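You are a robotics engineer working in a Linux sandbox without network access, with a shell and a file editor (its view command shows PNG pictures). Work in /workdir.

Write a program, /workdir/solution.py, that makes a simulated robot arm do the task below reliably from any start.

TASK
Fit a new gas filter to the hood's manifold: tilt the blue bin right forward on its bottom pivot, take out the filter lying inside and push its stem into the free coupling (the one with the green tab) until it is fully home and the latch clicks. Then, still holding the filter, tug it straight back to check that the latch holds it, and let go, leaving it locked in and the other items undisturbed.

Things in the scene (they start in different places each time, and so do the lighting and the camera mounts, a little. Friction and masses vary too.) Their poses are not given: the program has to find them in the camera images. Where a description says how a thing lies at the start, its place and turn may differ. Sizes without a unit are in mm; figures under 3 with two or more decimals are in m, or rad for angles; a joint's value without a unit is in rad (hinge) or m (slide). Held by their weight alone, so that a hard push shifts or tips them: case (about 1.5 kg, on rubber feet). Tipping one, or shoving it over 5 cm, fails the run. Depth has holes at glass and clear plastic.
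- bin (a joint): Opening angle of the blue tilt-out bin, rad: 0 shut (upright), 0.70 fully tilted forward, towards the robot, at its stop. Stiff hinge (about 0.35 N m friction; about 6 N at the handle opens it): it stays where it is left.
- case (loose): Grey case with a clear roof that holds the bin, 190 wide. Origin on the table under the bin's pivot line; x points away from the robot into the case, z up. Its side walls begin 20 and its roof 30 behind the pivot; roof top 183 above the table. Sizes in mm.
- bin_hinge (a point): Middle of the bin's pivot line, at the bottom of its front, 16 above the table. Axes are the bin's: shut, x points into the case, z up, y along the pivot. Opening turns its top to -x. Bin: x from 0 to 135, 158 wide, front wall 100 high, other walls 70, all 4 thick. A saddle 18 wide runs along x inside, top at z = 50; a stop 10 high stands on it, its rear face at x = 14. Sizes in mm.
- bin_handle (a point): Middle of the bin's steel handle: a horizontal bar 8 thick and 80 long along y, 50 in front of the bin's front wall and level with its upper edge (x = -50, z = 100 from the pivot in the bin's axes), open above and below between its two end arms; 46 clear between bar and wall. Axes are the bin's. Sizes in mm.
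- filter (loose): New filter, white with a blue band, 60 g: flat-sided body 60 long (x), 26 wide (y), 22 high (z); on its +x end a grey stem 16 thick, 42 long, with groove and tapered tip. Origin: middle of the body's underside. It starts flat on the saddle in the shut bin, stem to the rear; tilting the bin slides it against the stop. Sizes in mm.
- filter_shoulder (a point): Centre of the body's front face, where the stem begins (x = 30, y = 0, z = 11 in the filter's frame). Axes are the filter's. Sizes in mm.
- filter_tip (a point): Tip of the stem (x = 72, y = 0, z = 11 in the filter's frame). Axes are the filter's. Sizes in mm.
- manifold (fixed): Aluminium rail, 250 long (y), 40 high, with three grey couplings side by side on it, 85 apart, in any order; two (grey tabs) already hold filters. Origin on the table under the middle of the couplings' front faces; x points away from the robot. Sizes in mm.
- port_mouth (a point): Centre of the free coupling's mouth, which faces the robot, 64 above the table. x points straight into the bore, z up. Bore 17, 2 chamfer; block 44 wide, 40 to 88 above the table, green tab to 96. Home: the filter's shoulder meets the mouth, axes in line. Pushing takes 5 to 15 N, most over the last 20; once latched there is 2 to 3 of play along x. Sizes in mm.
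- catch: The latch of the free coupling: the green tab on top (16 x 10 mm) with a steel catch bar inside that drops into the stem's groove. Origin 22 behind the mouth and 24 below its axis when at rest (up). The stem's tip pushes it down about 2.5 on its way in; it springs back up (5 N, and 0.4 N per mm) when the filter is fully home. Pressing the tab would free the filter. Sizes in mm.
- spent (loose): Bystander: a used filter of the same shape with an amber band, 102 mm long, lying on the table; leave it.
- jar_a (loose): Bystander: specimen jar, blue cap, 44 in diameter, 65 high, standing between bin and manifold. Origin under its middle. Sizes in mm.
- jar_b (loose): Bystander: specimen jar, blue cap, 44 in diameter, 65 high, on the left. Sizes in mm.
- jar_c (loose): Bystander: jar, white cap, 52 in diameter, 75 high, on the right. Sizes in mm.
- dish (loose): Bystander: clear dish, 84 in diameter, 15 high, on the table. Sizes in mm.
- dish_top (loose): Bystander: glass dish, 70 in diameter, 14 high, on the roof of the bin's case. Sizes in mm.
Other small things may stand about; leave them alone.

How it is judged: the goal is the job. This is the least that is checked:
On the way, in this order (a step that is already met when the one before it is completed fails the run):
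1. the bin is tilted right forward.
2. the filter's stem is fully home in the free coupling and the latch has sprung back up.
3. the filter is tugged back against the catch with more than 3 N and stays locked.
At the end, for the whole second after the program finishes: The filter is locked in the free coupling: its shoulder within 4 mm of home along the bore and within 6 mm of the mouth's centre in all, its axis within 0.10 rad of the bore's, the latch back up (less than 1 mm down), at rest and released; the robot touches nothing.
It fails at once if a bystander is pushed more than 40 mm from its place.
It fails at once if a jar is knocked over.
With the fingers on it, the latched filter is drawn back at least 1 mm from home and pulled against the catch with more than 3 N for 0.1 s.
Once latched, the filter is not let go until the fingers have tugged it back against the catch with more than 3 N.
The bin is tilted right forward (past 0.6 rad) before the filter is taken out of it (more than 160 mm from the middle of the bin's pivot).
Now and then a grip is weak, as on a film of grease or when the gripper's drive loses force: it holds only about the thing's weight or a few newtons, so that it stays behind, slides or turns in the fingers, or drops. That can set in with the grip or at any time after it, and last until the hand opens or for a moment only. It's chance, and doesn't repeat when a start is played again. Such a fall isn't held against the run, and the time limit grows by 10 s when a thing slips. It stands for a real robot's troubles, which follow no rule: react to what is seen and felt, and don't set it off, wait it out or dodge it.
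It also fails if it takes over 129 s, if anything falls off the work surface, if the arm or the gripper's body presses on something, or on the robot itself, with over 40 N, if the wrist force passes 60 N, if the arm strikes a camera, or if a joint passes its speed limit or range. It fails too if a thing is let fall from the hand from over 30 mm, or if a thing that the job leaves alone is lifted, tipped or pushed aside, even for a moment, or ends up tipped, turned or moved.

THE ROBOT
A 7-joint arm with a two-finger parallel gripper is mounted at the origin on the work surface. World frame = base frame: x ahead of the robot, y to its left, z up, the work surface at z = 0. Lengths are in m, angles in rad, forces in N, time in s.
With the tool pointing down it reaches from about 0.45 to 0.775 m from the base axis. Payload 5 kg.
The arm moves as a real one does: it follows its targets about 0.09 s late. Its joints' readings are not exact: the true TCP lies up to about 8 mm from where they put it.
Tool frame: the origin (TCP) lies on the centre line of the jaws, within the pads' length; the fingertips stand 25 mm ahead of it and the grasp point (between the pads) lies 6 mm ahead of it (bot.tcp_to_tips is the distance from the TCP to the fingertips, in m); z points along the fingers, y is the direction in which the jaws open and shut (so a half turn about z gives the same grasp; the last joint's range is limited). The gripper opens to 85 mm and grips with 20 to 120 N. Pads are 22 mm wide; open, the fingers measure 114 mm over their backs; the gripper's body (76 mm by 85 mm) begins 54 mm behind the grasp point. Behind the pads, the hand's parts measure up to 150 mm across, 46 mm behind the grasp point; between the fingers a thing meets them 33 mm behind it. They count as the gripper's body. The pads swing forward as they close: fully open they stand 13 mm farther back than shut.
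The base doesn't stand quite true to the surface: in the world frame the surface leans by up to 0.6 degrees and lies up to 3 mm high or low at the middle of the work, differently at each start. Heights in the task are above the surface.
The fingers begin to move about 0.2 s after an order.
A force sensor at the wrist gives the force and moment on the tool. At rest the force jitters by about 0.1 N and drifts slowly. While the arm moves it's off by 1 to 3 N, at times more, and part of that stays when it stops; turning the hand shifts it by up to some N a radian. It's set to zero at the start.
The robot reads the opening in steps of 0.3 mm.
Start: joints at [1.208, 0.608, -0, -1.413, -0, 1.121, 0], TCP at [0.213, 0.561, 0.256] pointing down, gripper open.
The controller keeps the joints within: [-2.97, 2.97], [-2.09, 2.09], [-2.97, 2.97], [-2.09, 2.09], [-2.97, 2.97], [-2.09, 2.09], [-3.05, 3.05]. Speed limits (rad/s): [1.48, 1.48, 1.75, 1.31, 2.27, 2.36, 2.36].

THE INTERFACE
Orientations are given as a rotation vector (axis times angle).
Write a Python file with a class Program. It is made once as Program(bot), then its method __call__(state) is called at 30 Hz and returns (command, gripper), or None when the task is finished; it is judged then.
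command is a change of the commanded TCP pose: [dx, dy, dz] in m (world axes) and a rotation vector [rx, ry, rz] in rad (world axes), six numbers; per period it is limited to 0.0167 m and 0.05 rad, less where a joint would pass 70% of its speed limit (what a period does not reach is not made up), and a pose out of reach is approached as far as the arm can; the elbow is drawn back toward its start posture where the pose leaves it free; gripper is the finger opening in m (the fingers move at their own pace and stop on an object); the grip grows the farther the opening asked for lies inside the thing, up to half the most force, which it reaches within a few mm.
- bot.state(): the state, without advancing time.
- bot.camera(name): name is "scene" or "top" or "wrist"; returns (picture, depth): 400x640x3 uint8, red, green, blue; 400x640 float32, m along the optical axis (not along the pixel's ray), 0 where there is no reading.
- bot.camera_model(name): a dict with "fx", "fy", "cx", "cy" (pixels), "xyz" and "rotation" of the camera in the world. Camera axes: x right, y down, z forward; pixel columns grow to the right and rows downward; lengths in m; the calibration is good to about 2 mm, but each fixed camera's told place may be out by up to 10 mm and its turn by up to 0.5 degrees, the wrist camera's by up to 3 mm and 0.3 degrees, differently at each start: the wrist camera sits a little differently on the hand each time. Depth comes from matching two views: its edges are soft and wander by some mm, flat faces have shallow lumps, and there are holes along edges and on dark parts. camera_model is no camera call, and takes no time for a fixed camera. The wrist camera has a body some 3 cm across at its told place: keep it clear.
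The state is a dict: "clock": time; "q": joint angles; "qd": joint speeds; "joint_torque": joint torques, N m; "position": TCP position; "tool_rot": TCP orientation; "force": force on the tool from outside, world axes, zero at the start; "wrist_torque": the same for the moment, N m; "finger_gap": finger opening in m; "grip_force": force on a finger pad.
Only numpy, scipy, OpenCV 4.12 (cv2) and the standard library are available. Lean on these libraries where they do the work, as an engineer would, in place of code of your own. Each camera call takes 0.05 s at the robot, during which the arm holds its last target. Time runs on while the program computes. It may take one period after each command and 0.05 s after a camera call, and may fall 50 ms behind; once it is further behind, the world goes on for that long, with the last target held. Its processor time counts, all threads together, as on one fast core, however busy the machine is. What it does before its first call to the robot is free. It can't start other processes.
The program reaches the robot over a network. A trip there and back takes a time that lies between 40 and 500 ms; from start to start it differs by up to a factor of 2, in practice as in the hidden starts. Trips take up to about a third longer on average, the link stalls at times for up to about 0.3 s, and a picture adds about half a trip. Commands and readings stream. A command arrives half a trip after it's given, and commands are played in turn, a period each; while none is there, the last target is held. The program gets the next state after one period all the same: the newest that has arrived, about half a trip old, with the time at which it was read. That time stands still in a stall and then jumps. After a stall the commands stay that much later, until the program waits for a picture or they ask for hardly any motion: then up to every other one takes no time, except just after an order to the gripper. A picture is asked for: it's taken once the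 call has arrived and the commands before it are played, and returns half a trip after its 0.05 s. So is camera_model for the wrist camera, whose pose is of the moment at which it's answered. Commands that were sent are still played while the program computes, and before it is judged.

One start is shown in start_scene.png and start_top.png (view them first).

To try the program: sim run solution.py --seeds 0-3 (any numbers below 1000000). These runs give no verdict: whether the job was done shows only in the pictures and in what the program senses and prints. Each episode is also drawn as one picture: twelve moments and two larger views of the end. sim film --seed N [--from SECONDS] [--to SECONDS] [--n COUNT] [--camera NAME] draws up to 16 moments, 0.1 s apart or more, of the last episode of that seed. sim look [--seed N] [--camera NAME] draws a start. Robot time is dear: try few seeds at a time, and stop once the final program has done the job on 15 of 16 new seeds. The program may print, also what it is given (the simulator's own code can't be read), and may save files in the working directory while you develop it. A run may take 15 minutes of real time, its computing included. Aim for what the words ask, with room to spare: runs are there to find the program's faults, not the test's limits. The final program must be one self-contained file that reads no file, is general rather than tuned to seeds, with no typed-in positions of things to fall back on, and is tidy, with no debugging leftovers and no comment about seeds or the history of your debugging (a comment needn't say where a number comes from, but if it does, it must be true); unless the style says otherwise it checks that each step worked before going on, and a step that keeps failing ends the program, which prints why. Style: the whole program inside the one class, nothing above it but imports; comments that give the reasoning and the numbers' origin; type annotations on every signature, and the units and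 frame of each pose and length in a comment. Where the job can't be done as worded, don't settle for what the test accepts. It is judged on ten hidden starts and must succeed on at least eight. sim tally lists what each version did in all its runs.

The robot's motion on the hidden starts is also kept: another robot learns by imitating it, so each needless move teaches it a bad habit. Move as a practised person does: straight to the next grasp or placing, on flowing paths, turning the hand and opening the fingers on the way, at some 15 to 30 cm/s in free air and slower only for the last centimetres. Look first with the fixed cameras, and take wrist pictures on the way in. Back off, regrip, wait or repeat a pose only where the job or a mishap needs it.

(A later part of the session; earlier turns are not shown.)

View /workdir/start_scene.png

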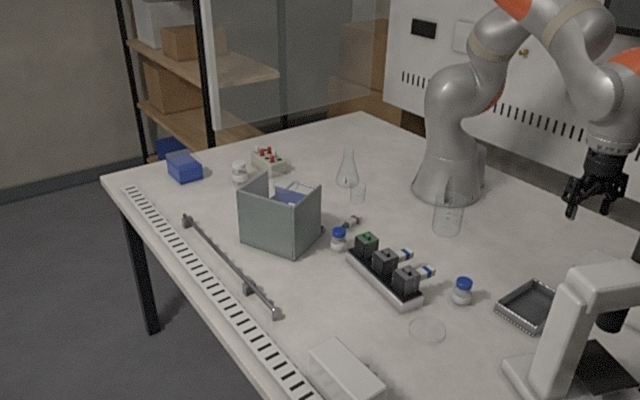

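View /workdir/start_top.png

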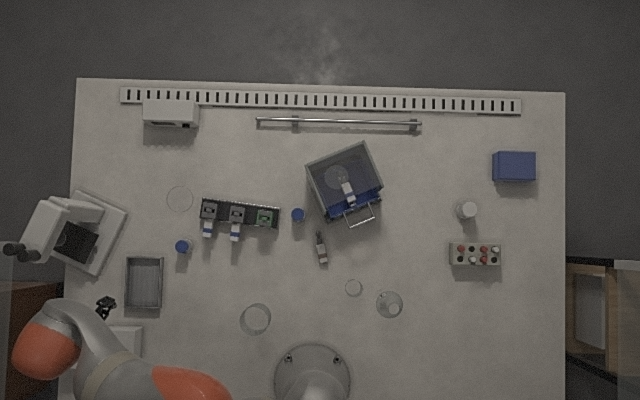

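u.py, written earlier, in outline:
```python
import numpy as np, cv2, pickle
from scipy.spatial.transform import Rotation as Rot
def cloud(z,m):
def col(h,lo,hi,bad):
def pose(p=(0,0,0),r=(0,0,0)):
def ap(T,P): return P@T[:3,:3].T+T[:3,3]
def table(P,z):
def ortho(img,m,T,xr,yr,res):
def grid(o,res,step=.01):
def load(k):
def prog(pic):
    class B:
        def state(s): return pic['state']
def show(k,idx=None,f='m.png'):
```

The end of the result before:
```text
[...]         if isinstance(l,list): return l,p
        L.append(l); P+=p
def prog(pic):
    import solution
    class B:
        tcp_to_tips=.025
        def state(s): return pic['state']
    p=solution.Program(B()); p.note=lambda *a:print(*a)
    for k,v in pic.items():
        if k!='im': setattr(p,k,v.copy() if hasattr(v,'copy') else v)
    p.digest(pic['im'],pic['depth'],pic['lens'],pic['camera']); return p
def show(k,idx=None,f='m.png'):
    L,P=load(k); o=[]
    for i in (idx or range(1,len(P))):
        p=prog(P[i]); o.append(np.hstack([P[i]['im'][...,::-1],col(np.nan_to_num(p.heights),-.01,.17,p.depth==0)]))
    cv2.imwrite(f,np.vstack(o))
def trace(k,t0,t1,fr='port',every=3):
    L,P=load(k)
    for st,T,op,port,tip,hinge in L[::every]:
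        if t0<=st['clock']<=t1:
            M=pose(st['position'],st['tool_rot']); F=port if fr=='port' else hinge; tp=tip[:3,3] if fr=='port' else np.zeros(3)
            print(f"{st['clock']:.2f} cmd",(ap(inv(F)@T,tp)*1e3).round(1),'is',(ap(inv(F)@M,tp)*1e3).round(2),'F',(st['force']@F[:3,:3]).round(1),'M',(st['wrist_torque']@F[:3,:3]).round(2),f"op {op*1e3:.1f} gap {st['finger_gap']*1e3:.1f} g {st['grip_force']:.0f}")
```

```bash
cd /workdir && cat > t20.py <<'E'
from u import *
import glob
for k in range(10,32):
    try: L,P=load(k)
    except Exception as e: print(k,'x'); continue
    H=[l[5] for l in L]; ch=[i for i in range(1,len(H)) if not np.allclose(H[i],H[i-1])]
    if len(ch)<2: continue
    a,b=H[ch[0]],H[ch[1]]; D=inv(a)@b
    F=np.array([l[0]['force']@a[:3,:3] for l in L[ch[0]:ch[1]]])
    i=np.linalg.norm(F,axis=1).argmax()
    print(k,'hinge',a[:2,3].round(2),'shift mm',(D[:3,3]*1e3).round(1),'rot',np.degrees(Rot.from_matrix(D[:3,:3]).as_rotvec()).round(1),'Fmax',F[i].round(1),'t',round(L[ch[0]+i][0]['clock'],1), 'Fx max',F[:,0].max().round(1))
E
python3 t20.py
```

```text
10 hinge [0.45 0.23] shift mm [-1.8  8.2 -2.3] rot [0.4 0.6 1.1] Fmax [-3.1  1.2  0.3] t 1.7 Fx max 1.2
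11 hinge [ 0.48 -0.21] shift mm [-7.   6.   0.9] rot [-0.   0.5 -0.1] Fmax [-6.4  1.6 -0.4] t 1.6 Fx max 5.8
12 hinge [0.53 0.24] shift mm [-6.7 -0.6 -5.3] rot [-0.2  0.5  0.9] Fmax [-2.8  1.1  0. ] t 1.5 Fx max 1.5
13 hinge [0.55 0.24] shift mm [-7.1  8.7 -5.9] rot [0.1 0.3 0.2] Fmax [ 4.7 -6.2 -0.5] t 2.5 Fx max 4.7
14 hinge [ 0.58 -0.09] shift mm [-11.8   2.6  -2.7] rot [0.6 0.2 0.4] Fmax [-1.1  2.6 -1.5] t 1.5 Fx max 2.0
15 hinge [0.55 0.24] shift mm [-7.   9.1 -5.9] rot [0.1 0.3 0.4] Fmax [ 4.5 -5.8 -0.8] t 2.5 Fx max 4.5
16 hinge [0.53 0.24] shift mm [-6.7 -0.6 -5.3] rot [-0.2  0.5  0.9] Fmax [-2.6  0.6  0.2] t 1.4 Fx max 1.4
17 hinge [ 0.5  -0.21] shift mm [-3.1  0.3  3.3] rot [-0.2  0.5  0.4] Fmax [ 2.6 -5.9 -0.4] t 2.9 Fx max 2.6
18 hinge [ 0.52 -0.17] shift mm [-12.7  -1.2   7.7] rot [0.2 0.4 0.6] Fmax [-1.4  2.4 -0.2] t 1.6 Fx max 2.0
19 hinge [ 0.52 -0.17] shift mm [-12.9  -1.4   7.6] rot [0.3 0.5 0.2] Fmax [-1.5  2.4 -0.2] t 1.6 Fx max 2.0
20 hinge [0.54 0.21] shift mm [  0.6   8.5 -12.7] rot [0.3 0.2 1. ] Fmax [-1.8  2.4 -0.5] t 1.4 Fx max 2.6
21 hinge [0.44 0.31] shift mm [-6.3  1.6 -3.5] rot [-0.3  0.4  1.1] Fmax [-1.   2.7 -0.3] t 1.2 Fx max 1.9
22 hinge [ 0.62 -0.15] shift mm [ -6.8  -1.5 -10.5] rot [0.2 0.1 0.2] Fmax [-2.8  1.2 -0.6] t 1.2 Fx max 2.2
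23 hinge [0.44 0.31] shift mm [-6.5  1.6 -3.6] rot [-0.3  0.4  0.8] Fmax [2.4 1.7 0.8] t 2.0 Fx max 2.4
24 hinge [0.52 0.09] shift mm [-8.7  6.  -7.3] rot [0.5 0.3 1.2] Fmax [ 1.5 -3.9  1. ] t 3.0 Fx max 2.9
25 hinge [ 0.5  -0.25] shift mm [ 3.  -0.7 -5.9] rot [0.2 0.4 1.5] Fmax [ 3.4 -6.2  0.6] t 3.6 Fx max 3.4
26 hinge [0.51 0.19] shift mm [-4.3 -0.3 -0.4] rot [-0.5  0.1  0.6] Fmax [ 1.4 -3.3  0.8] t 3.0 Fx max 1.4
27 hinge [ 0.55 -0.21] shift mm [ 2.2 12.2 -4.3] rot [0.5 0.1 1.1] Fmax [-2.9 -0.   0.3] t 1.6 Fx max 1.6
28 hinge [0.51 0.11] shift mm [ 8.9 -2.3 -2.3] rot [-0.1  0.1  0.6] Fmax [ 1.8 -2.   1.6] t 2.8 Fx max 2.3
29 hinge [ 0.48 -0.23] shift mm [-3.3  0.2 -9.8] rot [0.2 0.4 0. ] Fmax [ 0.2 -6.8 -0.1] t 3.6 Fx max 1.8
30 hinge [ 0.54 -0.23] shift mm [  0.8  15.7 -16.7] rot [0.5 0.1 0.1] Fmax [-3.9  5.7  0.4] t 2.5 Fx max 3.6
31 hinge [0.6 0.1] shift mm [-9.5 10.7 -1.5] rot [ 0.4  0.8 -0.5] Fmax [ 0.5 -3.6 -0.6] t 3.6 Fx max 1.9
```

```bash
cd /workdir && sed -i 's/if len(ch)<2: continue/ch=ch[1:] if not np.allclose(H[0],np.eye(4)) and False else ch\n    print("   ",ch[:4],np.allclose(H[0],np.eye(4))) if k==31 else 0\n    ch=ch[1:]\n    if len(ch)<2: continue/' t20.py && python3 t20.py
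```

```text
10 hinge [0.44 0.24] shift mm [-0.1 -0.7  1.1] rot [-0.  -0.1  0.1] Fmax [-0.9 -2.5 12.7] t 5.8 Fx max 3.9
11 hinge [ 0.47 -0.2 ] shift mm [-0.6  1.   0.9] rot [-0.3  0.3  0.3] Fmax [2.  1.7 9.7] t 7.5 Fx max 5.6
12 hinge [0.52 0.24] shift mm [ 0.3 -0.7  0.4] rot [-0.3 -0.2  0.2] Fmax [ 2.1 -2.2 12.5] t 7.1 Fx max 11.1
13 hinge [0.54 0.25] shift mm [-0.3  1.5  0.4] rot [-0.4  0.2  0. ] Fmax [ 3.8 -3.2 13.6] t 7.6 Fx max 12.0
14 hinge [ 0.57 -0.09] shift mm [ 0.1 -1.8  0.7] rot [-0.4 -0.1  0.1] Fmax [ 0.5  2.2 12.9] t 7.2 Fx max 3.2
15 hinge [0.54 0.25] shift mm [-0.4  1.   0.3] rot [-0.4  0.2  0. ] Fmax [ 4.6 -2.5 14.2] t 7.5 Fx max 12.4
16 hinge [0.52 0.24] shift mm [ 0.3 -0.7  0.4] rot [-0.3 -0.2  0.1] Fmax [ 4.2 -2.1 12. ] t 6.9 Fx max 5.5
17 hinge [ 0.5  -0.21] shift mm [-0.  -5.   1.8] rot [-0.1 -0.1 -0.4] Fmax [ 1.9  0.7 13. ] t 8.3 Fx max 6.0
18 hinge [ 0.51 -0.17] shift mm [-0.3 -2.5  0.3] rot [-0.6  0.  -0.2] Fmax [-1.5  2.6 16.3] t 7.6 Fx max 1.8
19 hinge [ 0.51 -0.17] shift mm [-0.3 -2.5  0.4] rot [-0.6 -0.   0. ] Fmax [-1.6  1.9 16.1] t 7.6 Fx max 1.6
20 hinge [0.54 0.22] shift mm [ 1.6 -2.5  0.9] rot [-0.4 -0.3  0. ] Fmax [-13.   -0.    3.5] t 5.0 Fx max 5.7
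21 hinge [0.44 0.31] shift mm [ 2.1 -2.4  0.9] rot [-0.1  0.  -0. ] Fmax [ 0.3 -2.6 13.3] t 4.7 Fx max 5.6
22 hinge [ 0.61 -0.15] shift mm [-0.2  0.9  0.3] rot [-0.6 -0.1  0. ] Fmax [ 4.5 -1.6  8.1] t 8.2 Fx max 5.8
23 hinge [0.44 0.31] shift mm [ 1.8 -2.4  1. ] rot [-0.2  0.   0.3] Fmax [ 1.5 -2.9 12.7] t 4.6 Fx max 5.3
24 hinge [0.51 0.1 ] shift mm [1.  0.5 0.7] rot [-0.6 -0.2  0.1] Fmax [ 3.8 -2.6 12.7] t 7.7 Fx max 9.0
25 hinge [ 0.5  -0.25] shift mm [ 2.9 -5.6  1.1] rot [-0.3 -0.3 -0.6] Fmax [ 2.9  3.  14. ] t 9.4 Fx max 5.9
26 hinge [0.5  0.19] shift mm [ 0.9 -1.8  0.6] rot [ 0.2  0.1 -0.2] Fmax [ 3.1 -1.5 14.2] t 7.1 Fx max 6.8
27 hinge [ 0.55 -0.2 ] shift mm [-1.4  1.5 -0.1] rot [-0.4  0.2 -0.1] Fmax [ 3.3  2.6 14.8] t 9.0 Fx max 5.3
28 hinge [0.52 0.11] shift mm [ 2.3 -1.4  0.8] rot [-0.4  0.1  0. ] Fmax [ 3.6 -2.1 12.6] t 7.5 Fx max 5.6
29 hinge [ 0.48 -0.23] shift mm [-0.9  2.5  0.2] rot [-0.1 -0.1  0.1] Fmax [ 2.6  2.2 12.6] t 8.8 Fx max 6.1
30 hinge [ 0.54 -0.21] shift mm [0.2 0.5 0.4] rot [ 0.1  0.1 -0. ] Fmax [ 2.2  2.7 13.2] t 8.4 Fx max 5.5
    [1, 83, 245] True
31 hinge [0.59 0.11] shift mm [ 3.7 -2.2  0.7] rot [-0.5 -0.4  0.3] Fmax [ 3.6 -3.4 14.2] t 7.5 Fx max 11.9
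```

```bash
cd /workdir && python3 -c "
from u import *
for k,a,b in ((25,5.5,10.6),(31,4.5,8.6),(30,5.5,9.4)):
    print('--',k); trace(k,a,b,'hinge',4)
"
```

```text
-- 25
5.88 cmd [-53.8   2.8 207.3] is [-53.8    2.86 207.53] F [-0.4 -0.3  0.2] M [ 0.03 -0.02  0.  ] op 28.0 gap 28.1 g 0
6.03 cmd [-52.9   2.2 202.4] is [-53.8    2.86 207.53] F [-0.4 -0.4  0.1] M [ 0.04 -0.02  0.01] op 28.0 gap 28.1 g 0
6.14 cmd [-51.    0.9 187.4] is [-53.8    2.86 207.53] F [-0.4 -0.3  0.2] M [ 0.03 -0.01  0.  ] op 28.0 gap 28.1 g 0
6.29 cmd [-50.1   0.2 167.5] is [-53.79   2.92 207.51] F [-0.2 -0.3  0.3] M [ 0.03 -0.01  0.02] op 28.0 gap 28.1 g 0
6.42 cmd [-50.    0.1 147.3] is [-53.49   2.69 206.15] F [-0.4 -0.2  1. ] M [ 0.02  0.01 -0.01] op 28.0 gap 28.1 g 0
6.55 cmd [-50.    0.  128.6] is [-52.06   1.74 197.43] F [-0.2  0.   1.8] M [0.01 0.   0.  ] op 28.0 gap 28.1 g 0
6.69 cmd [-50.    0.  118.6] is [-50.36   0.48 178.89] F [-0.4 -0.2  0.7] M [-0.03 -0.02  0.  ] op 6.5 gap 28.1 g 0
6.83 cmd [-50.  -0. 117.] is [-50.14   0.17 160.17] F [-0.1  0.3  0.9] M [-0.01  0.02  0.  ] op 6.5 gap 28.1 g 0
6.95 cmd [-50.  -0. 117.] is [-49.94   0.09 143.66] F [0.3 0.3 0.5] M [-0.   -0.02  0.  ] op 6.5 gap 28.1 g 0
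7.10 cmd [-50.  -0. 117.] is [-50.09   0.04 124.99] F [ 0.   0.  -0.6] M [-0.   -0.02  0.  ] op 6.5 gap 28.1 g 0
7.17 cmd [-50.  -0. 117.] is [-50.12   0.04 120.3 ] F [-0.8 -0.1 -0.3] M [ 0.02 -0.01 -0.  ] op 6.5 gap 28.1 g 0
7.36 cmd [-50.  -0. 117.] is [-50.04   0.02 117.03] F [-0.3  0.1  0. ] M [-0.   -0.02  0.02] op 6.5 gap 17.1 g 0
7.49 cmd [-50.1  -0.  117. ] is [-49.81  -0.   117.06] F [2.2 0.1 0.6] M [ 0.01 -0.38 -0.05] op 6.5 gap 7.0 g 20
7.62 cmd [-52.1  -0.  115.9] is [-49.81   0.01 117.06] F [1.9 0.1 0.5] M [ 0.01 -0.38 -0.04] op 6.5 gap 7.0 g 20
7.73 cmd [-58.1  -0.  112.4] is [-49.81   0.01 117.06] F [1.9 0.1 0.7] M [ 0.03 -0.39 -0.03] op 6.5 gap 7.0 g 20
7.88 cmd [-65.7  -0.  107.4] is [-49.81   0.01 117.06] F [1.9 0.3 0.8] M [ 0.03 -0.38 -0.04] op 6.5 gap 7.0 g 20
8.03 cmd [-72.9  -0.  101.7] is [-50.     0.01 116.93] F [4.4 0.6 4.3] M [ 0.11 -0.83 -0.03] op 6.5 gap 7.0 g 20
8.15 cmd [-79.6  -0.   95.4] is [-52.64   0.04 115.51] F [3.3 0.8 7. ] M [ 0.24 -0.69 -0.05] op 6.5 gap 7.0 g 21
8.25 cmd [-85.8  -0.   88.6] is [-57.18   0.07 112.91] F [3.3 1.1 7.9] M [ 0.38 -0.73 -0.05] op 6.5 gap 7.0 g 21
8.39 cmd [-91.4  -0.   81.3] is [-64.98   0.11 107.69] F [5.6 1.8 4.5] M [ 0.48 -1.35 -0.03] op 6.5 gap 7.0 g 20
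8.56 cmd [-96.3  -0.   73.6] is [-73.86   0.14 100.46] F [2.5 3.9 8.1] M [ 0.55 -0.77 -0.03] op 6.5 gap 7.0 g 21
8.68 cmd [-100.5   -0.    65.8] is [-79.73   0.15  94.86] F [4.9 3.7 4.9] M [ 0.6  -1.17 -0.04] op 6.5 gap 7.0 g 21
8.82 cmd [-103.    -0.    60.5] is [-86.14   0.15  87.59] F [4.4 3.  4.7] M [ 0.67 -1.14 -0.04] op 6.5 gap 7.0 g 21
8.96 cmd [-103.5   -0.    59.2] is [-91.75   0.17  80.14] F [5.  3.  5.3] M [ 0.63 -1.12 -0.05] op 13.0 gap 7.0 g 21
9.09 cmd [-103.5   -0.    59.2] is [-96.6    0.15  72.35] F [3.9 3.9 4.6] M [ 0.61 -0.98 -0.03] op 13.0 gap 7.0 g 21
9.22 cmd [-103.5   -0.    59.2] is [-100.53    0.14   64.87] F [3.3 2.9 3.9] M [ 0.54 -0.84 -0.04] op 13.0 gap 7.0 g 21
9.36 cmd [-103.5   -0.    59.2] is [-102.5     0.12   60.47] F [ 3.9  2.8 13.1] M [ 0.51 -1.15 -0.02] op 13.0 gap 7.0 g 21
9.49 cmd [-103.5   -0.    59.2] is [-103.16    0.07   59.46] F [-0.2 -0.1 -0.1] M [ 0.   -0.04  0.01] op 13.0 gap 11.7 g 0
9.62 cmd [-103.5    0.    62. ] is [-103.53   -0.03   59.22] F [-0.8 -0.   0.2] M [ 0.   -0.04  0.02] op 13.0 gap 13.1 g 0
9.75 cmd [-102.8    0.1   80.3] is [-103.52    0.01   59.21] F [-0.7  0.   0.3] M [ 0.01 -0.03  0.01] op 13.0 gap 13.1 g 0
9.88 cmd [-97.4   0.1 113.3] is [-103.53    0.02   59.21] F [-0.7 -0.1  0.2] M [ 0.01 -0.04  0.02] op 13.0 gap 13.1 g 0
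9.98 cmd [-88.9   0.1 135.8] is [-103.55    0.02   59.33] F [-0.5 -0.1 -0.1] M [ 0.02 -0.04  0.01] op 13.0 gap 13.1 g 0
10.12 cmd [-80.4   0.  145.7] is [-103.63    0.04   62.38] F [-0.1 -0.1 -1.3] M [ 0.03 -0.   -0.  ] op 13.0 gap 13.1 g 0
10.23 cmd [-71.9  -0.  151.2] is [-103.26    0.11   74.78] F [-0.2  0.5 -0.4] M [0.01 0.01 0.02] op 13.0 gap 13.1 g 0
10.40 cmd [-63.4  -0.1 154.9] is [-97.13   0.02 112.21] F [0.7 0.8 1.6] M [-0.05  0.    0.02] op 13.0 gap 13.1 g 0
10.56 cmd [-54.9  -0.1 157.4] is [-87.17  -0.04 137.43] F [0.5 1.1 1.4] M [-0.05  0.02  0.01] op 46.0 gap 13.1 g 0
-- 31
4.50 cmd [-48.3  -2.7 184.2] is [-42.58 -10.25 203.05] F [0.2 0.2 0.2] M [0.01 0.   0.  ] op 28.0 gap 28.1 g 0
4.62 cmd [-50.3  -0.  164. ] is [-42.65 -10.11 202.84] F [ 0.3 -0.2  1.1] M [ 0.    0.   -0.01] op 28.0 gap 28.1 g 0
4.76 cmd [-50.2  -0.  143.1] is [-44.13  -8.04 198.52] F [ 0.2 -0.7  1.8] M [ 0.01 -0.01  0.01] op 28.0 gap 28.1 g 0
4.91 cmd [-50.1  -0.  125.4] is [-48.24  -2.55 182.81] F [ 0.5  0.7 -0.1] M [ 0.04 -0.01 -0.01] op 28.0 gap 28.1 g 0
5.02 cmd [-50.   -0.  117.7] is [-49.93  -0.27 167.82] F [-1.4  0.5 -0.3] M [0.03 0.01 0.02] op 6.5 gap 28.1 g 0
5.13 cmd [-50.   0. 117.] is [-50.16   0.01 150.02] F [ 0.  -0.8 -2.5] M [ 0.01 -0.01 -0.01] op 6.5 gap 28.1 g 0
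5.29 cmd [-50.   0. 117.] is [-50.1    0.03 130.67] F [ 0.2 -0.3 -1.7] M [ 0.01  0.   -0.01] op 6.5 gap 28.1 g 0
5.44 cmd [-50.   0. 117.] is [-50.13   0.01 119.5 ] F [-0.1 -0.5 -0.7] M [ 0.02 -0.01 -0.  ] op 6.5 gap 28.1 g 0
5.57 cmd [-50.   0. 117.] is [-50.08   0.02 117.14] F [ 0.2 -0.2  0.2] M [ 0.02 -0.02 -0.02] op 6.5 gap 24.5 g 0
5.70 cmd [-50.   0. 117.] is [-49.82   0.03 117.02] F [-0.5 -0.3  1.2] M [-0.01  0.04  0.05] op 6.5 gap 7.0 g 16
5.83 cmd [-51.2   0.  116.3] is [-49.86   0.04 117.04] F [ 1.9 -0.4  0.3] M [ 0.02 -0.33  0.06] op 6.5 gap 7.0 g 19
5.94 cmd [-56.3   0.  113.5] is [-49.86   0.04 117.04] F [ 1.8 -0.3  0.3] M [ 0.01 -0.33  0.04] op 6.5 gap 7.0 g 19
6.10 cmd [-63.8   0.  108.7] is [-49.88   0.04 117.04] F [ 2.  -0.3  0.6] M [ 0.01 -0.39  0.05] op 6.5 gap 7.0 g 19
6.20 cmd [-71.1   0.  103.2] is [-50.17   0.05 116.86] F [ 4.8 -0.6  4.1] M [-0.07 -0.89  0.05] op 6.5 gap 7.0 g 19
6.35 cmd [-78.   0.  97.] is [-54.32   0.08 114.6 ] F [ 3.7 -1.3  6.5] M [-0.06 -0.77  0.05] op 6.5 gap 7.0 g 20
6.50 cmd [-84.3   0.   90.4] is [-61.76   0.05 110.  ] F [ 4.8 -1.7  4.6] M [-0.22 -1.13  0.06] op 6.5 gap 7.0 g 20
6.63 cmd [-90.    0.   83.2] is [-69.09   0.03 104.57] F [ 4.9 -1.6  5. ] M [-0.3  -1.11  0.06] op 6.5 gap 7.0 g 20
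6.77 cmd [-95.2   0.   75.6] is [-76.03   0.    98.53] F [ 2.8 -1.7  6.2] M [-0.33 -0.83  0.06] op 6.5 gap 7.0 g 20
6.90 cmd [-99.6   0.   67.6] is [-82.47  -0.01  91.94] F [ 6.  -1.9  3.6] M [-0.4  -1.23  0.06] op 6.5 gap 7.0 g 20
7.04 cmd [-102.6    0.    61.4] is [-88.73  -0.03  84.38] F [ 4.1 -2.5  4.7] M [-0.45 -1.    0.06] op 6.5 gap 7.0 g 20
7.14 cmd [-103.5    0.    59.3] is [-92.72  -0.05  78.74] F [ 4.5 -2.9  4.2] M [-0.47 -1.07  0.06] op 13.0 gap 7.0 g 20
7.30 cmd [-103.5    0.    59.2] is [-98.24  -0.07  69.41] F [ 3.7 -3.2  5.1] M [-0.58 -0.97  0.06] op 13.0 gap 7.0 g 20
7.43 cmd [-103.5    0.    59.2] is [-101.57   -0.09   62.73] F [ 3.3 -2.6  4.7] M [-0.59 -0.89  0.04] op 13.0 gap 7.0 g 20
7.58 cmd [-103.5    0.    59.2] is [-102.77   -0.06   59.89] F [ 2.6 -3.4 12.3] M [-0.6  -0.68  0.05] op 13.0 gap 7.0 g 20
7.70 cmd [-103.5   -0.    59.3] is [-103.47   -0.01   59.28] F [-0.5 -0.6  0.3] M [ 0.02 -0.    0.01] op 13.0 gap 13.1 g 0
7.82 cmd [-103.5    0.    64.7] is [-103.53    0.03   59.21] F [-0.3 -0.6  0.6] M [0.01 0.   0.  ] op 13.0 gap 13.1 g 0
7.97 cmd [-102.2    0.    87.8] is [-103.54    0.04   59.21] F [-0.1 -0.8  0.4] M [ 0.01 -0.   -0.01] op 13.0 gap 13.1 g 0
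8.11 cmd [-95.5   0.3 120.8] is [-103.57    0.02   59.33] F [-0.1 -0.6 -0.1] M [ 0.   -0.01 -0.  ] op 13.0 gap 13.1 g 0
8.22 cmd [-86.9   0.5 139.3] is [-103.62   -0.02   62.54] F [ 0.1  0.3 -0.4] M [ 0.01 -0.03 -0.  ] op 13.0 gap 13.1 g 0
8.37 cmd [-78.2   0.6 147.5] is [-103.02    0.03   79.46] F [-0.7  0.1 -1.4] M [0.01 0.02 0.  ] op 13.0 gap 13.1 g 0
8.50 cmd [-69.5   0.7 152.4] is [-97.82   0.27 110.54] F [0.7 1.4 2.9] M [ 0.    0.01 -0.01] op 13.0 gap 13.1 g 0
-- 30
5.53 cmd [-50.   -0.5 179.9] is [-50.76 -12.58 215.69] F [-1.  -0.6  2.1] M [-0.    0.   -0.01] op 28.0 gap 28.1 g 0
5.66 cmd [-50.   -0.1 158.9] is [-50.27  -7.07 205.15] F [-0.9 -0.3  1.9] M [ 0.01 -0.    0.  ] op 28.0 gap 28.1 g 0
5.78 cmd [-50.   -0.1 138.2] is [-49.93  -2.04 188.97] F [-0.5  0.5  2.2] M [ 0.04  0.   -0.02] op 28.0 gap 28.1 g 0
5.93 cmd [-50.   -0.  122.4] is [-49.89  -0.19 164.33] F [-0.2 -0.1 -0.3] M [ 0.02  0.01 -0.01] op 28.0 gap 28.1 g 0
6.06 cmd [-50.   -0.  117.2] is [-49.97  -0.08 145.34] F [-0.8 -0.2  0. ] M [ 0.01  0.01 -0.  ] op 6.5 gap 28.1 g 0
6.18 cmd [-50.  -0. 117.] is [-50.    -0.03 128.73] F [-0.2 -0.2  0.1] M [ 0.01 -0.01 -0.01] op 6.5 gap 28.1 g 0
6.33 cmd [-50.  -0. 117.] is [-50.13   0.05 118.39] F [-0.9 -0.4 -0.4] M [ 0.02  0.   -0.01] op 6.5 gap 28.1 g 0
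6.46 cmd [-50.  -0. 117.] is [-50.04   0.02 117.05] F [-0.2  0.   0.1] M [ 0.01  0.   -0.  ] op 6.5 gap 19.8 g 0
6.60 cmd [-50.  -0. 117.] is [-49.86   0.   117.03] F [ 1.3 -0.3 -0.2] M [ 0.01 -0.35  0.01] op 6.5 gap 7.0 g 19
6.72 cmd [-51.2  -0.  116.3] is [-49.86   0.   117.03] F [ 1.3 -0.1 -0.1] M [ 0.01 -0.35  0.02] op 6.5 gap 7.0 g 19
6.87 cmd [-56.3  -0.  113.5] is [-49.86   0.01 117.03] F [ 1.4 -0.2 -0.1] M [ 0.03 -0.36  0.01] op 6.5 gap 7.0 g 19
7.00 cmd [-63.8  -0.  108.7] is [-50.25  -0.   116.8 ] F [4.  0.6 4.7] M [ 0.16 -0.91  0.01] op 6.5 gap 7.0 g 19
7.13 cmd [-71.1  -0.  103.2] is [-53.95   0.03 114.79] F [3.5 1.1 7.1] M [ 0.34 -0.77  0.01] op 6.5 gap 7.0 g 19
7.27 cmd [-78.  -0.  97.] is [-60.83   0.05 110.61] F [4.5 2.3 5.2] M [ 0.44 -1.18  0.  ] op 6.5 gap 7.0 g 19
7.39 cmd [-84.3  -0.   90.4] is [-67.7    0.07 105.61] F [3.2 2.4 7.1] M [ 0.44 -0.86  0.02] op 6.5 gap 7.0 g 20
7.53 cmd [-90.   -0.   83.2] is [-74.83   0.07  99.64] F [4.3 2.5 5.2] M [ 0.57 -1.06  0.02] op 6.5 gap 7.0 g 19
7.66 cmd [-95.2  -0.   75.6] is [-80.93   0.08  93.61] F [2.5 2.7 6.3] M [ 0.52 -0.7   0.01] op 6.5 gap 7.0 g 20
7.80 cmd [-99.6  -0.   67.6] is [-87.34   0.08  86.19] F [4.5 3.1 4.8] M [ 0.57 -1.08  0.03] op 6.5 gap 7.0 g 19
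7.93 cmd [-102.6   -0.    61.4] is [-92.71   0.09  78.72] F [2.6 2.8 5.3] M [ 0.59 -0.93  0.02] op 6.5 gap 7.0 g 20
8.07 cmd [-103.5   -0.    59.3] is [-97.45   0.09  70.86] F [3.7 3.3 5.2] M [ 0.6  -0.97  0.02] op 13.0 gap 7.0 g 20
8.20 cmd [-103.5   -0.    59.2] is [-101.13    0.1    63.72] F [3.  2.6 4.4] M [ 0.54 -0.85  0.02] op 13.0 gap 7.0 g 20
8.33 cmd [-103.5   -0.    59.2] is [-102.68    0.06   60.12] F [ 3.   2.3 12.5] M [ 0.5  -0.99  0.01] op 13.0 gap 7.0 g 20
8.47 cmd [-103.5   -0.    59.2] is [-103.37    0.02   59.35] F [-0.5 -0.3 -0.1] M [0.01 0.03 0.  ] op 13.0 gap 12.7 g 0
8.60 cmd [-103.5   -0.    62.1] is [-103.52    0.01   59.22] F [-0.3  0.1  0.1] M [ 0.02  0.   -0.01] op 13.0 gap 13.1 g 0
8.73 cmd [-102.7   -0.1   80.7] is [-103.52    0.01   59.21] F [-0.2  0.  -0. ] M [ 0.02  0.   -0.  ] op 13.0 gap 13.1 g 0
8.84 cmd [-97.1  -0.4 114.1] is [-103.57    0.02   59.8 ] F [-0.8 -0.1 -0.7] M [0.01 0.01 0.01] op 13.0 gap 13.1 g 0
9.00 cmd [-88.7  -0.8 136.2] is [-103.36    0.07   72.27] F [-0.9  0.4 -2.3] M [0.02 0.03 0.  ] op 13.0 gap 13.1 g 0
9.12 cmd [-80.2  -1.  145.9] is [-100.17   -0.27   98.92] F [-0.5 -0.5 -1.8] M [ 0.02  0.04 -0.  ] op 13.0 gap 13.1 g 0
9.27 cmd [-71.7  -1.2 151.4] is [-91.67  -0.84 128.58] F [0.5 1.  2.1] M [-0.01  0.01  0.02] op 13.0 gap 13.1 g 0
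9.38 cmd [-63.3  -1.3 155. ] is [-84.35  -1.03 141.33] F [-0.4  0.3  2.1] M [-0.05  0.01  0.  ] op 13.0 gap 13.1 g 0
```

```bash
cd /workdir && cat sheet.py; ls -lt pics | head -12; sim film --help; sim film --seed 15 --from 7.4 --to 10.4 --n 4 --camera top
```

```text
import cv2,numpy as np,glob,sys,subprocess
for j,rng in enumerate((range(1000,1008),range(1008,1016))):
    o=[]
    for s in rng:
        f=cv2.imread(sorted(glob.glob(f'pics/film_*_{s}.png'))[-1]); b=f[675:]
        st=cv2.imread(subprocess.run(f'sim look --seed {s} --camera top',shell=True,capture_output=True,text=True).stdout.split()[-1])
        st=cv2.resize(st,(720,450),interpolation=cv2.INTER_CUBIC)[:,60:660]
        o.append(np.hstack([cv2.resize(b[:,:600],(333,250)),st[110:360,100:540],b[110:360,700:1140]]))
    cv2.imwrite(f's{j}.png',np.vstack(o))
total 103540
-rw-r--r-- 1 agent agent  337716 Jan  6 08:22 look_84.png
-rw-r--r-- 1 agent agent  340893 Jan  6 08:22 look_83.png
-rw-r--r-- 1 agent agent  346079 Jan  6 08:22 look_82.png
-rw-r--r-- 1 agent agent  337317 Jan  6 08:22 look_81.png
-rw-r--r-- 1 agent agent  340752 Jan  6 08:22 look_80.png
-rw-r--r-- 1 agent agent  339417 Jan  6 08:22 look_79.png
-rw-r--r-- 1 agent agent  338977 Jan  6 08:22 look_78.png
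-rw-r--r-- 1 agent agent  342767 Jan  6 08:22 look_77.png
-rw-r--r-- 1 agent agent  344423 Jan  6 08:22 look_76.png
-rw-r--r-- 1 agent agent  343465 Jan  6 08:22 look_75.png
-rw-r--r-- 1 agent agent  341276 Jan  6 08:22 look_74.png
usage: sim film [-h] [--seed SEED] [--from START] [--to STOP] [--n N]
                [--camera CAMERA]

options:
  -h, --help       show this help message and exit
  --seed SEED
  --from START
  --to STOP
  --n N
  --camera CAMERA
picture: /workdir/pics/part_4_15.png
```

View /workdir/pics/part_4_15.png

```bash
cd /workdir && sim film --seed 15 --from 0 --to 22 --n 2 --camera scene; sim film --seed 15 --from 0 --to 22 --n 2 --camera top
```

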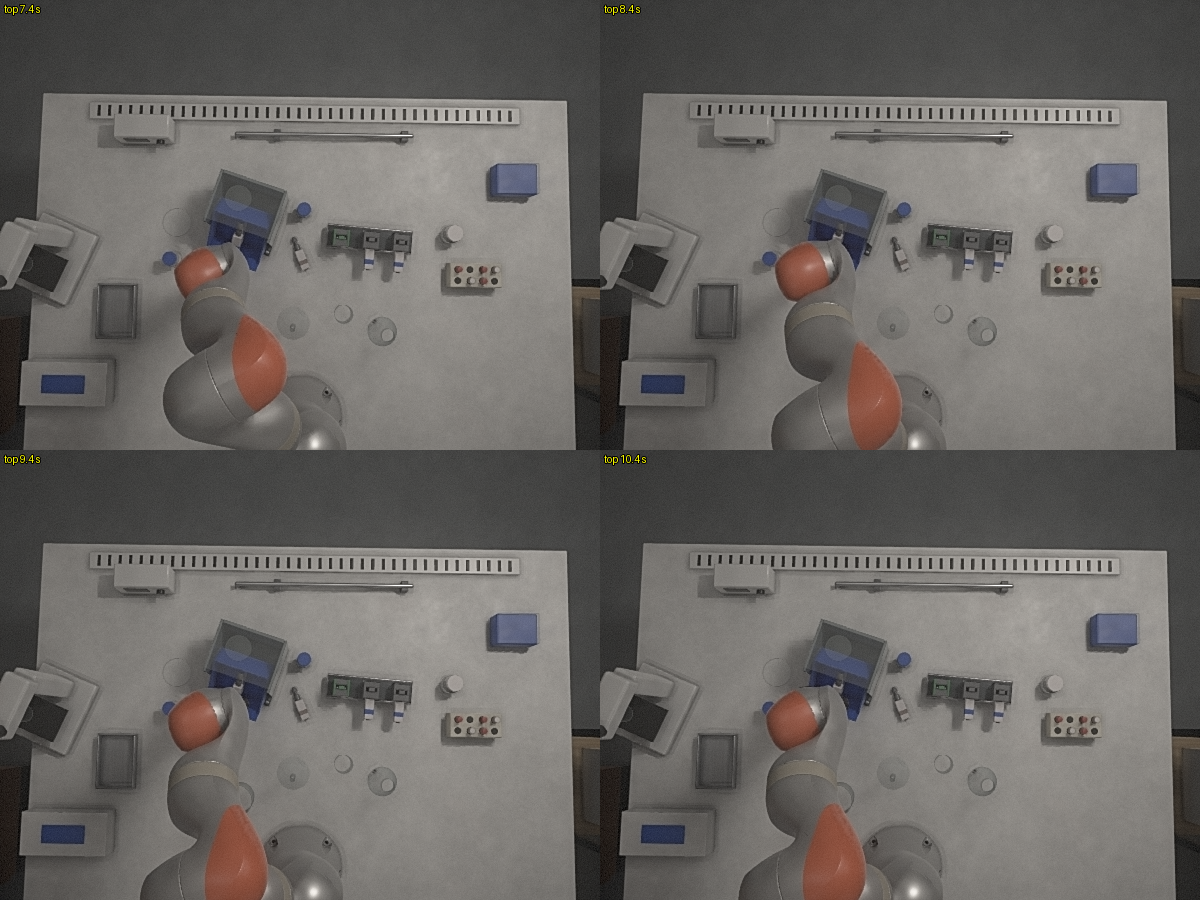

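```text
picture: /workdir/pics/part_5_15.png
picture: /workdir/pics/part_6_15.png
```

```bash
cd /workdir && cat > dif.py <<'E'
import cv2,numpy as np,subprocess,sys
cam=sys.argv[1]; o=[]
for s in map(int,sys.argv[3:]):
    f=subprocess.run(f'sim film --seed {s} --from 0 --to 200 --n 2 --camera {cam}',shell=True,capture_output=True,text=True).stdout.split()[-1]
    im=cv2.imread(f); h,w=im.shape[:2]; a,b=im[:,:w//2],im[:,w//2:]
    cv2.imwrite(f'data/se_{cam}_{s}.png',im)
    g=lambda x:cv2.GaussianBlur(cv2.cvtColor(x,cv2.COLOR_BGR2GRAY).astype('f4'),(0,0),.7)
    d=np.clip(128+3*(g(b)-g(a)),0,255).astype('u1')
    o.append(d[110:390,100:560] if cam=='top' else d)
    print(s,im.shape)
while len(o)%3:o.append(o[0]*0)
m=np.vstack([np.hstack(o[i:i+3]) for i in range(0,len(o),3)])
cv2.imwrite(sys.argv[2],cv2.resize(m,None,fx=1.4,fy=1.4,interpolation=cv2.INTER_CUBIC))
E
python3 dif.py top a.png 15 1000 1001 1002 1003 1004 1005 1006 1007; python3 dif.py top b.png 1008 1009 1010 1011 1012 1013 1014 1015
```

View /workdir/a.png

View /workdir/b.png

```text
15 (450, 1200, 3)
1000 (450, 1200, 3)
1001 (450, 1200, 3)
1002 (450, 1200, 3)
1003 (450, 1200, 3)
1004 (450, 1200, 3)
1005 (450, 1200, 3)
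1006 (450, 1200, 3)
1007 (450, 1200, 3)
1008 (450, 1200, 3)
1009 (450, 1200, 3)
1010 (450, 1200, 3)
1011 (450, 1200, 3)
1012 (450, 1200, 3)
1013 (450, 1200, 3)
1014 (450, 1200, 3)
1015 (450, 1200, 3)
```

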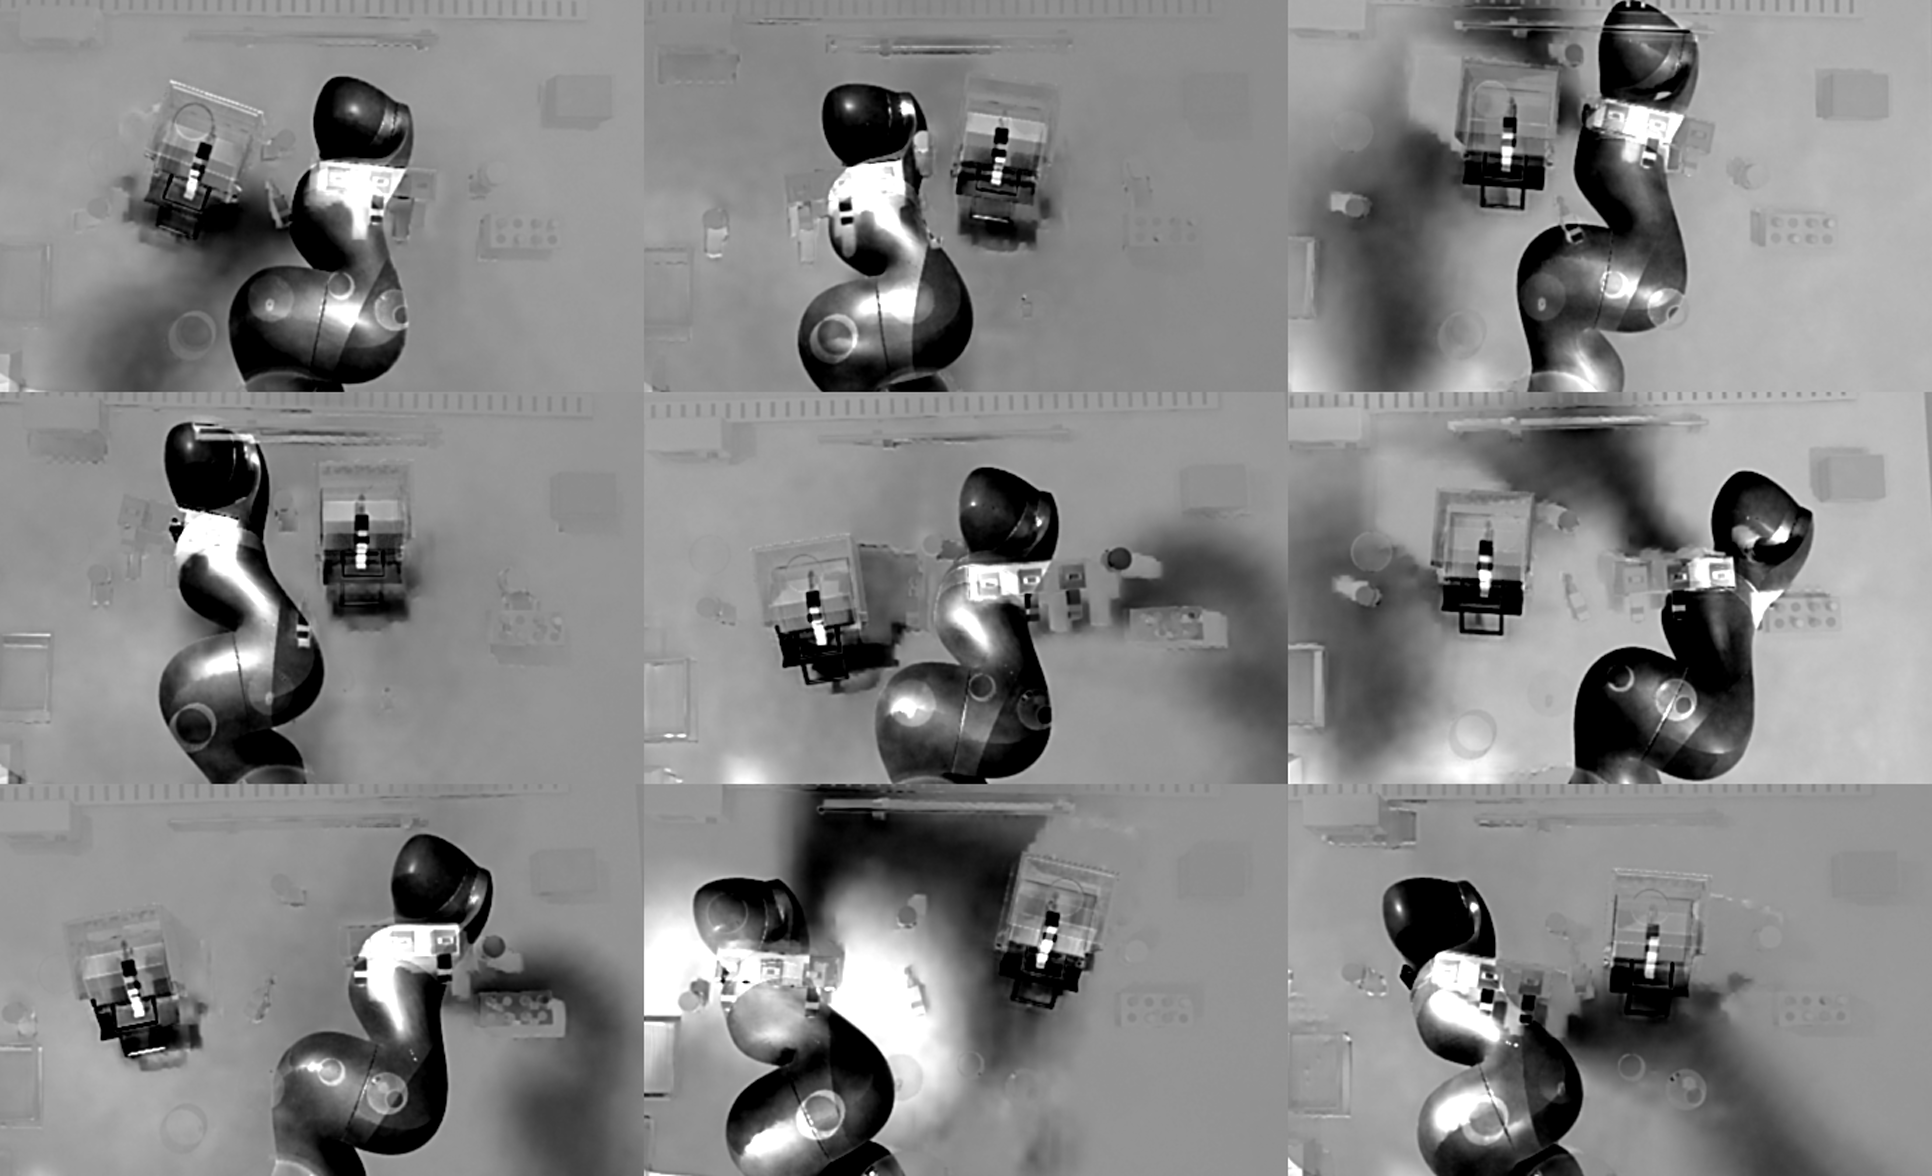

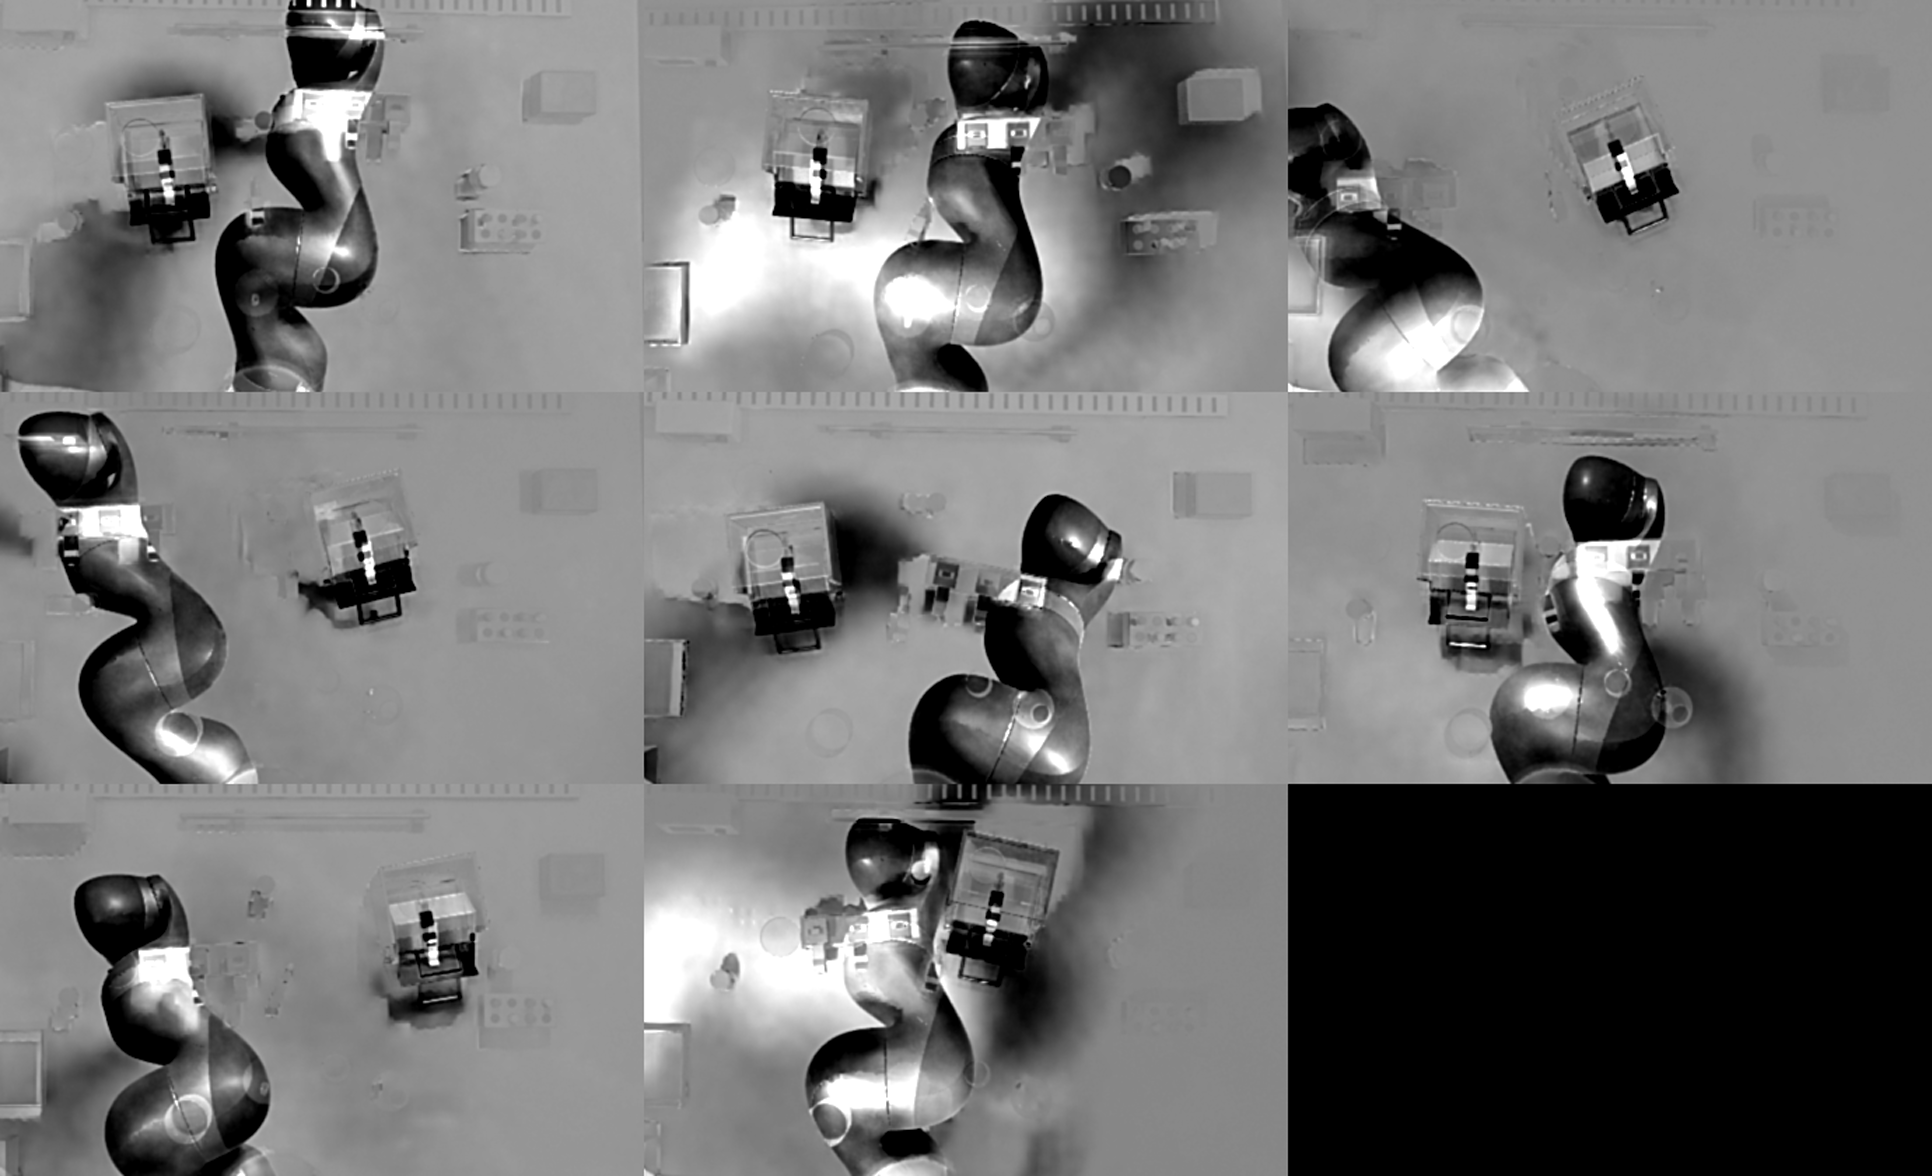

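```bash
cd /workdir && cat > t21.py <<'E'
import cv2,numpy as np
C={15:(215,110),1000:(1010,100),1001:(1510,80),1002:(365,485),1003:(803,560),1004:(1485,510),1005:(115,935),1006:(1070,885),1007:(1660,890),
1008:(157,115),1009:(820,112),1010:(1608,108),1011:(360,498),1012:(780,525),1013:(1475,522),1014:(425,882),1015:(1010,858)}
for s,(X,Y) in C.items():
    im=cv2.imread(f'data/se_top_{s}.png'); g=np.log(cv2.cvtColor(im,cv2.COLOR_BGR2GRAY).astype('f4')+5)
    g=cv2.GaussianBlur(g,(0,0),1)-cv2.GaussianBlur(g,(0,0),3)
    x,y=int(X%644/1.4+100),int(Y%392/1.4+110)
    a=g[y-26:y+10,x-42:x+42]; b=g[y-32:y+16,600+x-48:600+x+48]
    W=np.array([[1,0,6],[0,1,6]],'f4'); cc,W=cv2.findTransformECC(a,b,W,cv2.MOTION_TRANSLATION,(3,100,1e-5),None,1)
    print(s,round(cc,2),((W[:,2]-6)*190/70).round(1),'mm')
E
python3 t21.py; python3 -c "
from u import *
trace(26,4.6,7.8,'hinge',4)"
```

```text
15 0.96 [-0.8  3.2] mm
1000 0.96 [-0.1  0.1] mm
1001 0.73 [ 0.4 -1. ] mm
1002 0.95 [-0.3  0.6] mm
1003 0.95 [0.2 0.3] mm
1004 0.72 [ 0.4 -0.1] mm
1005 0.96 [0.1 0.1] mm
1006 0.81 [0.3 1.5] mm
1007 0.94 [-0.2  1.6] mm
1008 0.87 [-0.4  2.1] mm
1009 0.83 [-0.2  1.2] mm
1010 0.96 [-0.1 -0.2] mm
1011 0.94 [0.1 0.3] mm
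1012 0.86 [-0.6  2.3] mm
1013 0.96 [-0.3  1.9] mm
1014 0.97 [0.  0.3] mm
1015 0.72 [ 1.7 -1. ] mm
4.69 cmd [-50.   0. 117.] is [-50.13   0.06 129.23] F [ 0.1  0.  -0.1] M [ 0.02 -0.    0.01] op 6.5 gap 28.1 g 0
4.84 cmd [-50.   0. 117.] is [-50.14  -0.06 118.59] F [ 0.1  0.2 -1.1] M [0.01 0.01 0.  ] op 6.5 gap 28.1 g 0
4.97 cmd [-50.   0. 117.] is [-50.07  -0.01 117.06] F [-0.   0.1  0.4] M [ 0.01 -0.01  0.  ] op 6.5 gap 20.8 g 0
5.11 cmd [-50.1   0.  117. ] is [-49.89   0.04 117.07] F [ 1.1 -1.2  4.5] M [-0.2  -0.24  0.01] op 6.5 gap 7.0 g 19
5.23 cmd [-52.1   0.  115.9] is [-49.89   0.04 117.09] F [ 0.9 -1.   3.8] M [-0.15 -0.2   0.  ] op 6.5 gap 7.0 g 19
5.38 cmd [-58.1   0.  112.4] is [-49.89   0.04 117.09] F [ 0.9 -0.9  4. ] M [-0.15 -0.2   0.  ] op 6.5 gap 7.0 g 19
5.48 cmd [-65.7   0.  107.4] is [-49.91   0.05 117.07] F [ 1.4 -1.   4.5] M [-0.17 -0.29  0.02] op 6.5 gap 7.0 g 19
5.62 cmd [-72.9   0.  101.7] is [-50.93   0.11 116.52] F [ 2.9 -1.3  7.6] M [-0.31 -0.54  0.  ] op 6.5 gap 7.0 g 19
5.78 cmd [-79.6   0.   95.4] is [-56.92   0.09 113.14] F [ 2.1 -2.5  9.3] M [-0.48 -0.62  0.02] op 6.5 gap 7.0 g 19
5.91 cmd [-85.8   0.   88.6] is [-64.2    0.1  108.28] F [ 4.7 -2.7  4.3] M [-0.38 -1.19  0.01] op 6.5 gap 7.0 g 19
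6.03 cmd [-91.4   0.   81.3] is [-70.58   0.13 103.39] F [ 4.9 -0.8  4. ] M [-0.28 -1.27  0.01] op 6.5 gap 7.0 g 19
6.17 cmd [-96.3   0.   73.6] is [-78.26   0.16  96.45] F [ 4.2 -1.1  5.3] M [-0.22 -1.15 -0.  ] op 6.5 gap 7.0 g 19
6.29 cmd [-100.5    0.    65.8] is [-83.8    0.17  90.58] F [ 2.7 -1.   6.6] M [-0.15 -0.83  0.02] op 6.5 gap 7.0 g 19
6.43 cmd [-103.     0.    60.5] is [-89.88   0.2   82.94] F [ 4.3 -0.7  5.1] M [-0.11 -1.12  0.02] op 6.5 gap 7.0 g 19
6.57 cmd [-103.5    0.    59.2] is [-94.97   0.22  75.29] F [3.3 0.1 4.6] M [-0.07 -1.06 -0.  ] op 13.0 gap 7.0 g 19
6.57 cmd [-103.5   -0.    59.2] is [-94.97   0.22  75.29] F [3.3 0.1 4.6] M [-0.07 -1.06 -0.  ] op 13.0 gap 7.0 g 19
6.84 cmd [-103.5   -0.    59.2] is [-102.18    0.25   61.52] F [3.1 1.3 3.3] M [ 0.19 -0.96  0.01] op 13.0 gap 7.0 g 19
6.97 cmd [-103.5   -0.    59.2] is [-102.43    0.25   60.8 ] F [ 3.9 -1.2 12.5] M [-0.25 -1.    0.01] op 13.0 gap 7.0 g 20
7.11 cmd [-103.5   -0.    59.2] is [-102.8     0.27   60.11] F [ 2.6 -1.1 13.4] M [-0.21 -0.68  0.  ] op 13.0 gap 7.0 g 20
7.22 cmd [-103.5   -0.    59.2] is [-103.27    0.14   59.44] F [ 0.2 -0.2  0.4] M [0.03 0.   0.  ] op 13.0 gap 11.7 g 0
7.35 cmd [-103.5    0.    62. ] is [-103.55    0.03   59.22] F [-0.  -0.2  0.3] M [ 0.02 -0.01  0.01] op 13.0 gap 13.1 g 0
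7.49 cmd [-102.9    0.1   80.3] is [-103.55    0.02   59.21] F [-0.2 -0.2  0.4] M [0.01 0.   0.01] op 13.0 gap 13.1 g 0
7.62 cmd [-97.9   0.7 113.6] is [-103.57    0.04   59.21] F [-0.1 -0.2  0.4] M [ 0.01 -0.01  0.01] op 13.0 gap 13.1 g 0
7.74 cmd [-89.5   1.3 136.1] is [-103.55    0.03   59.21] F [-0.2 -0.3  0.5] M [ 0.03 -0.01  0.01] op 13.0 gap 13.1 g 0
```

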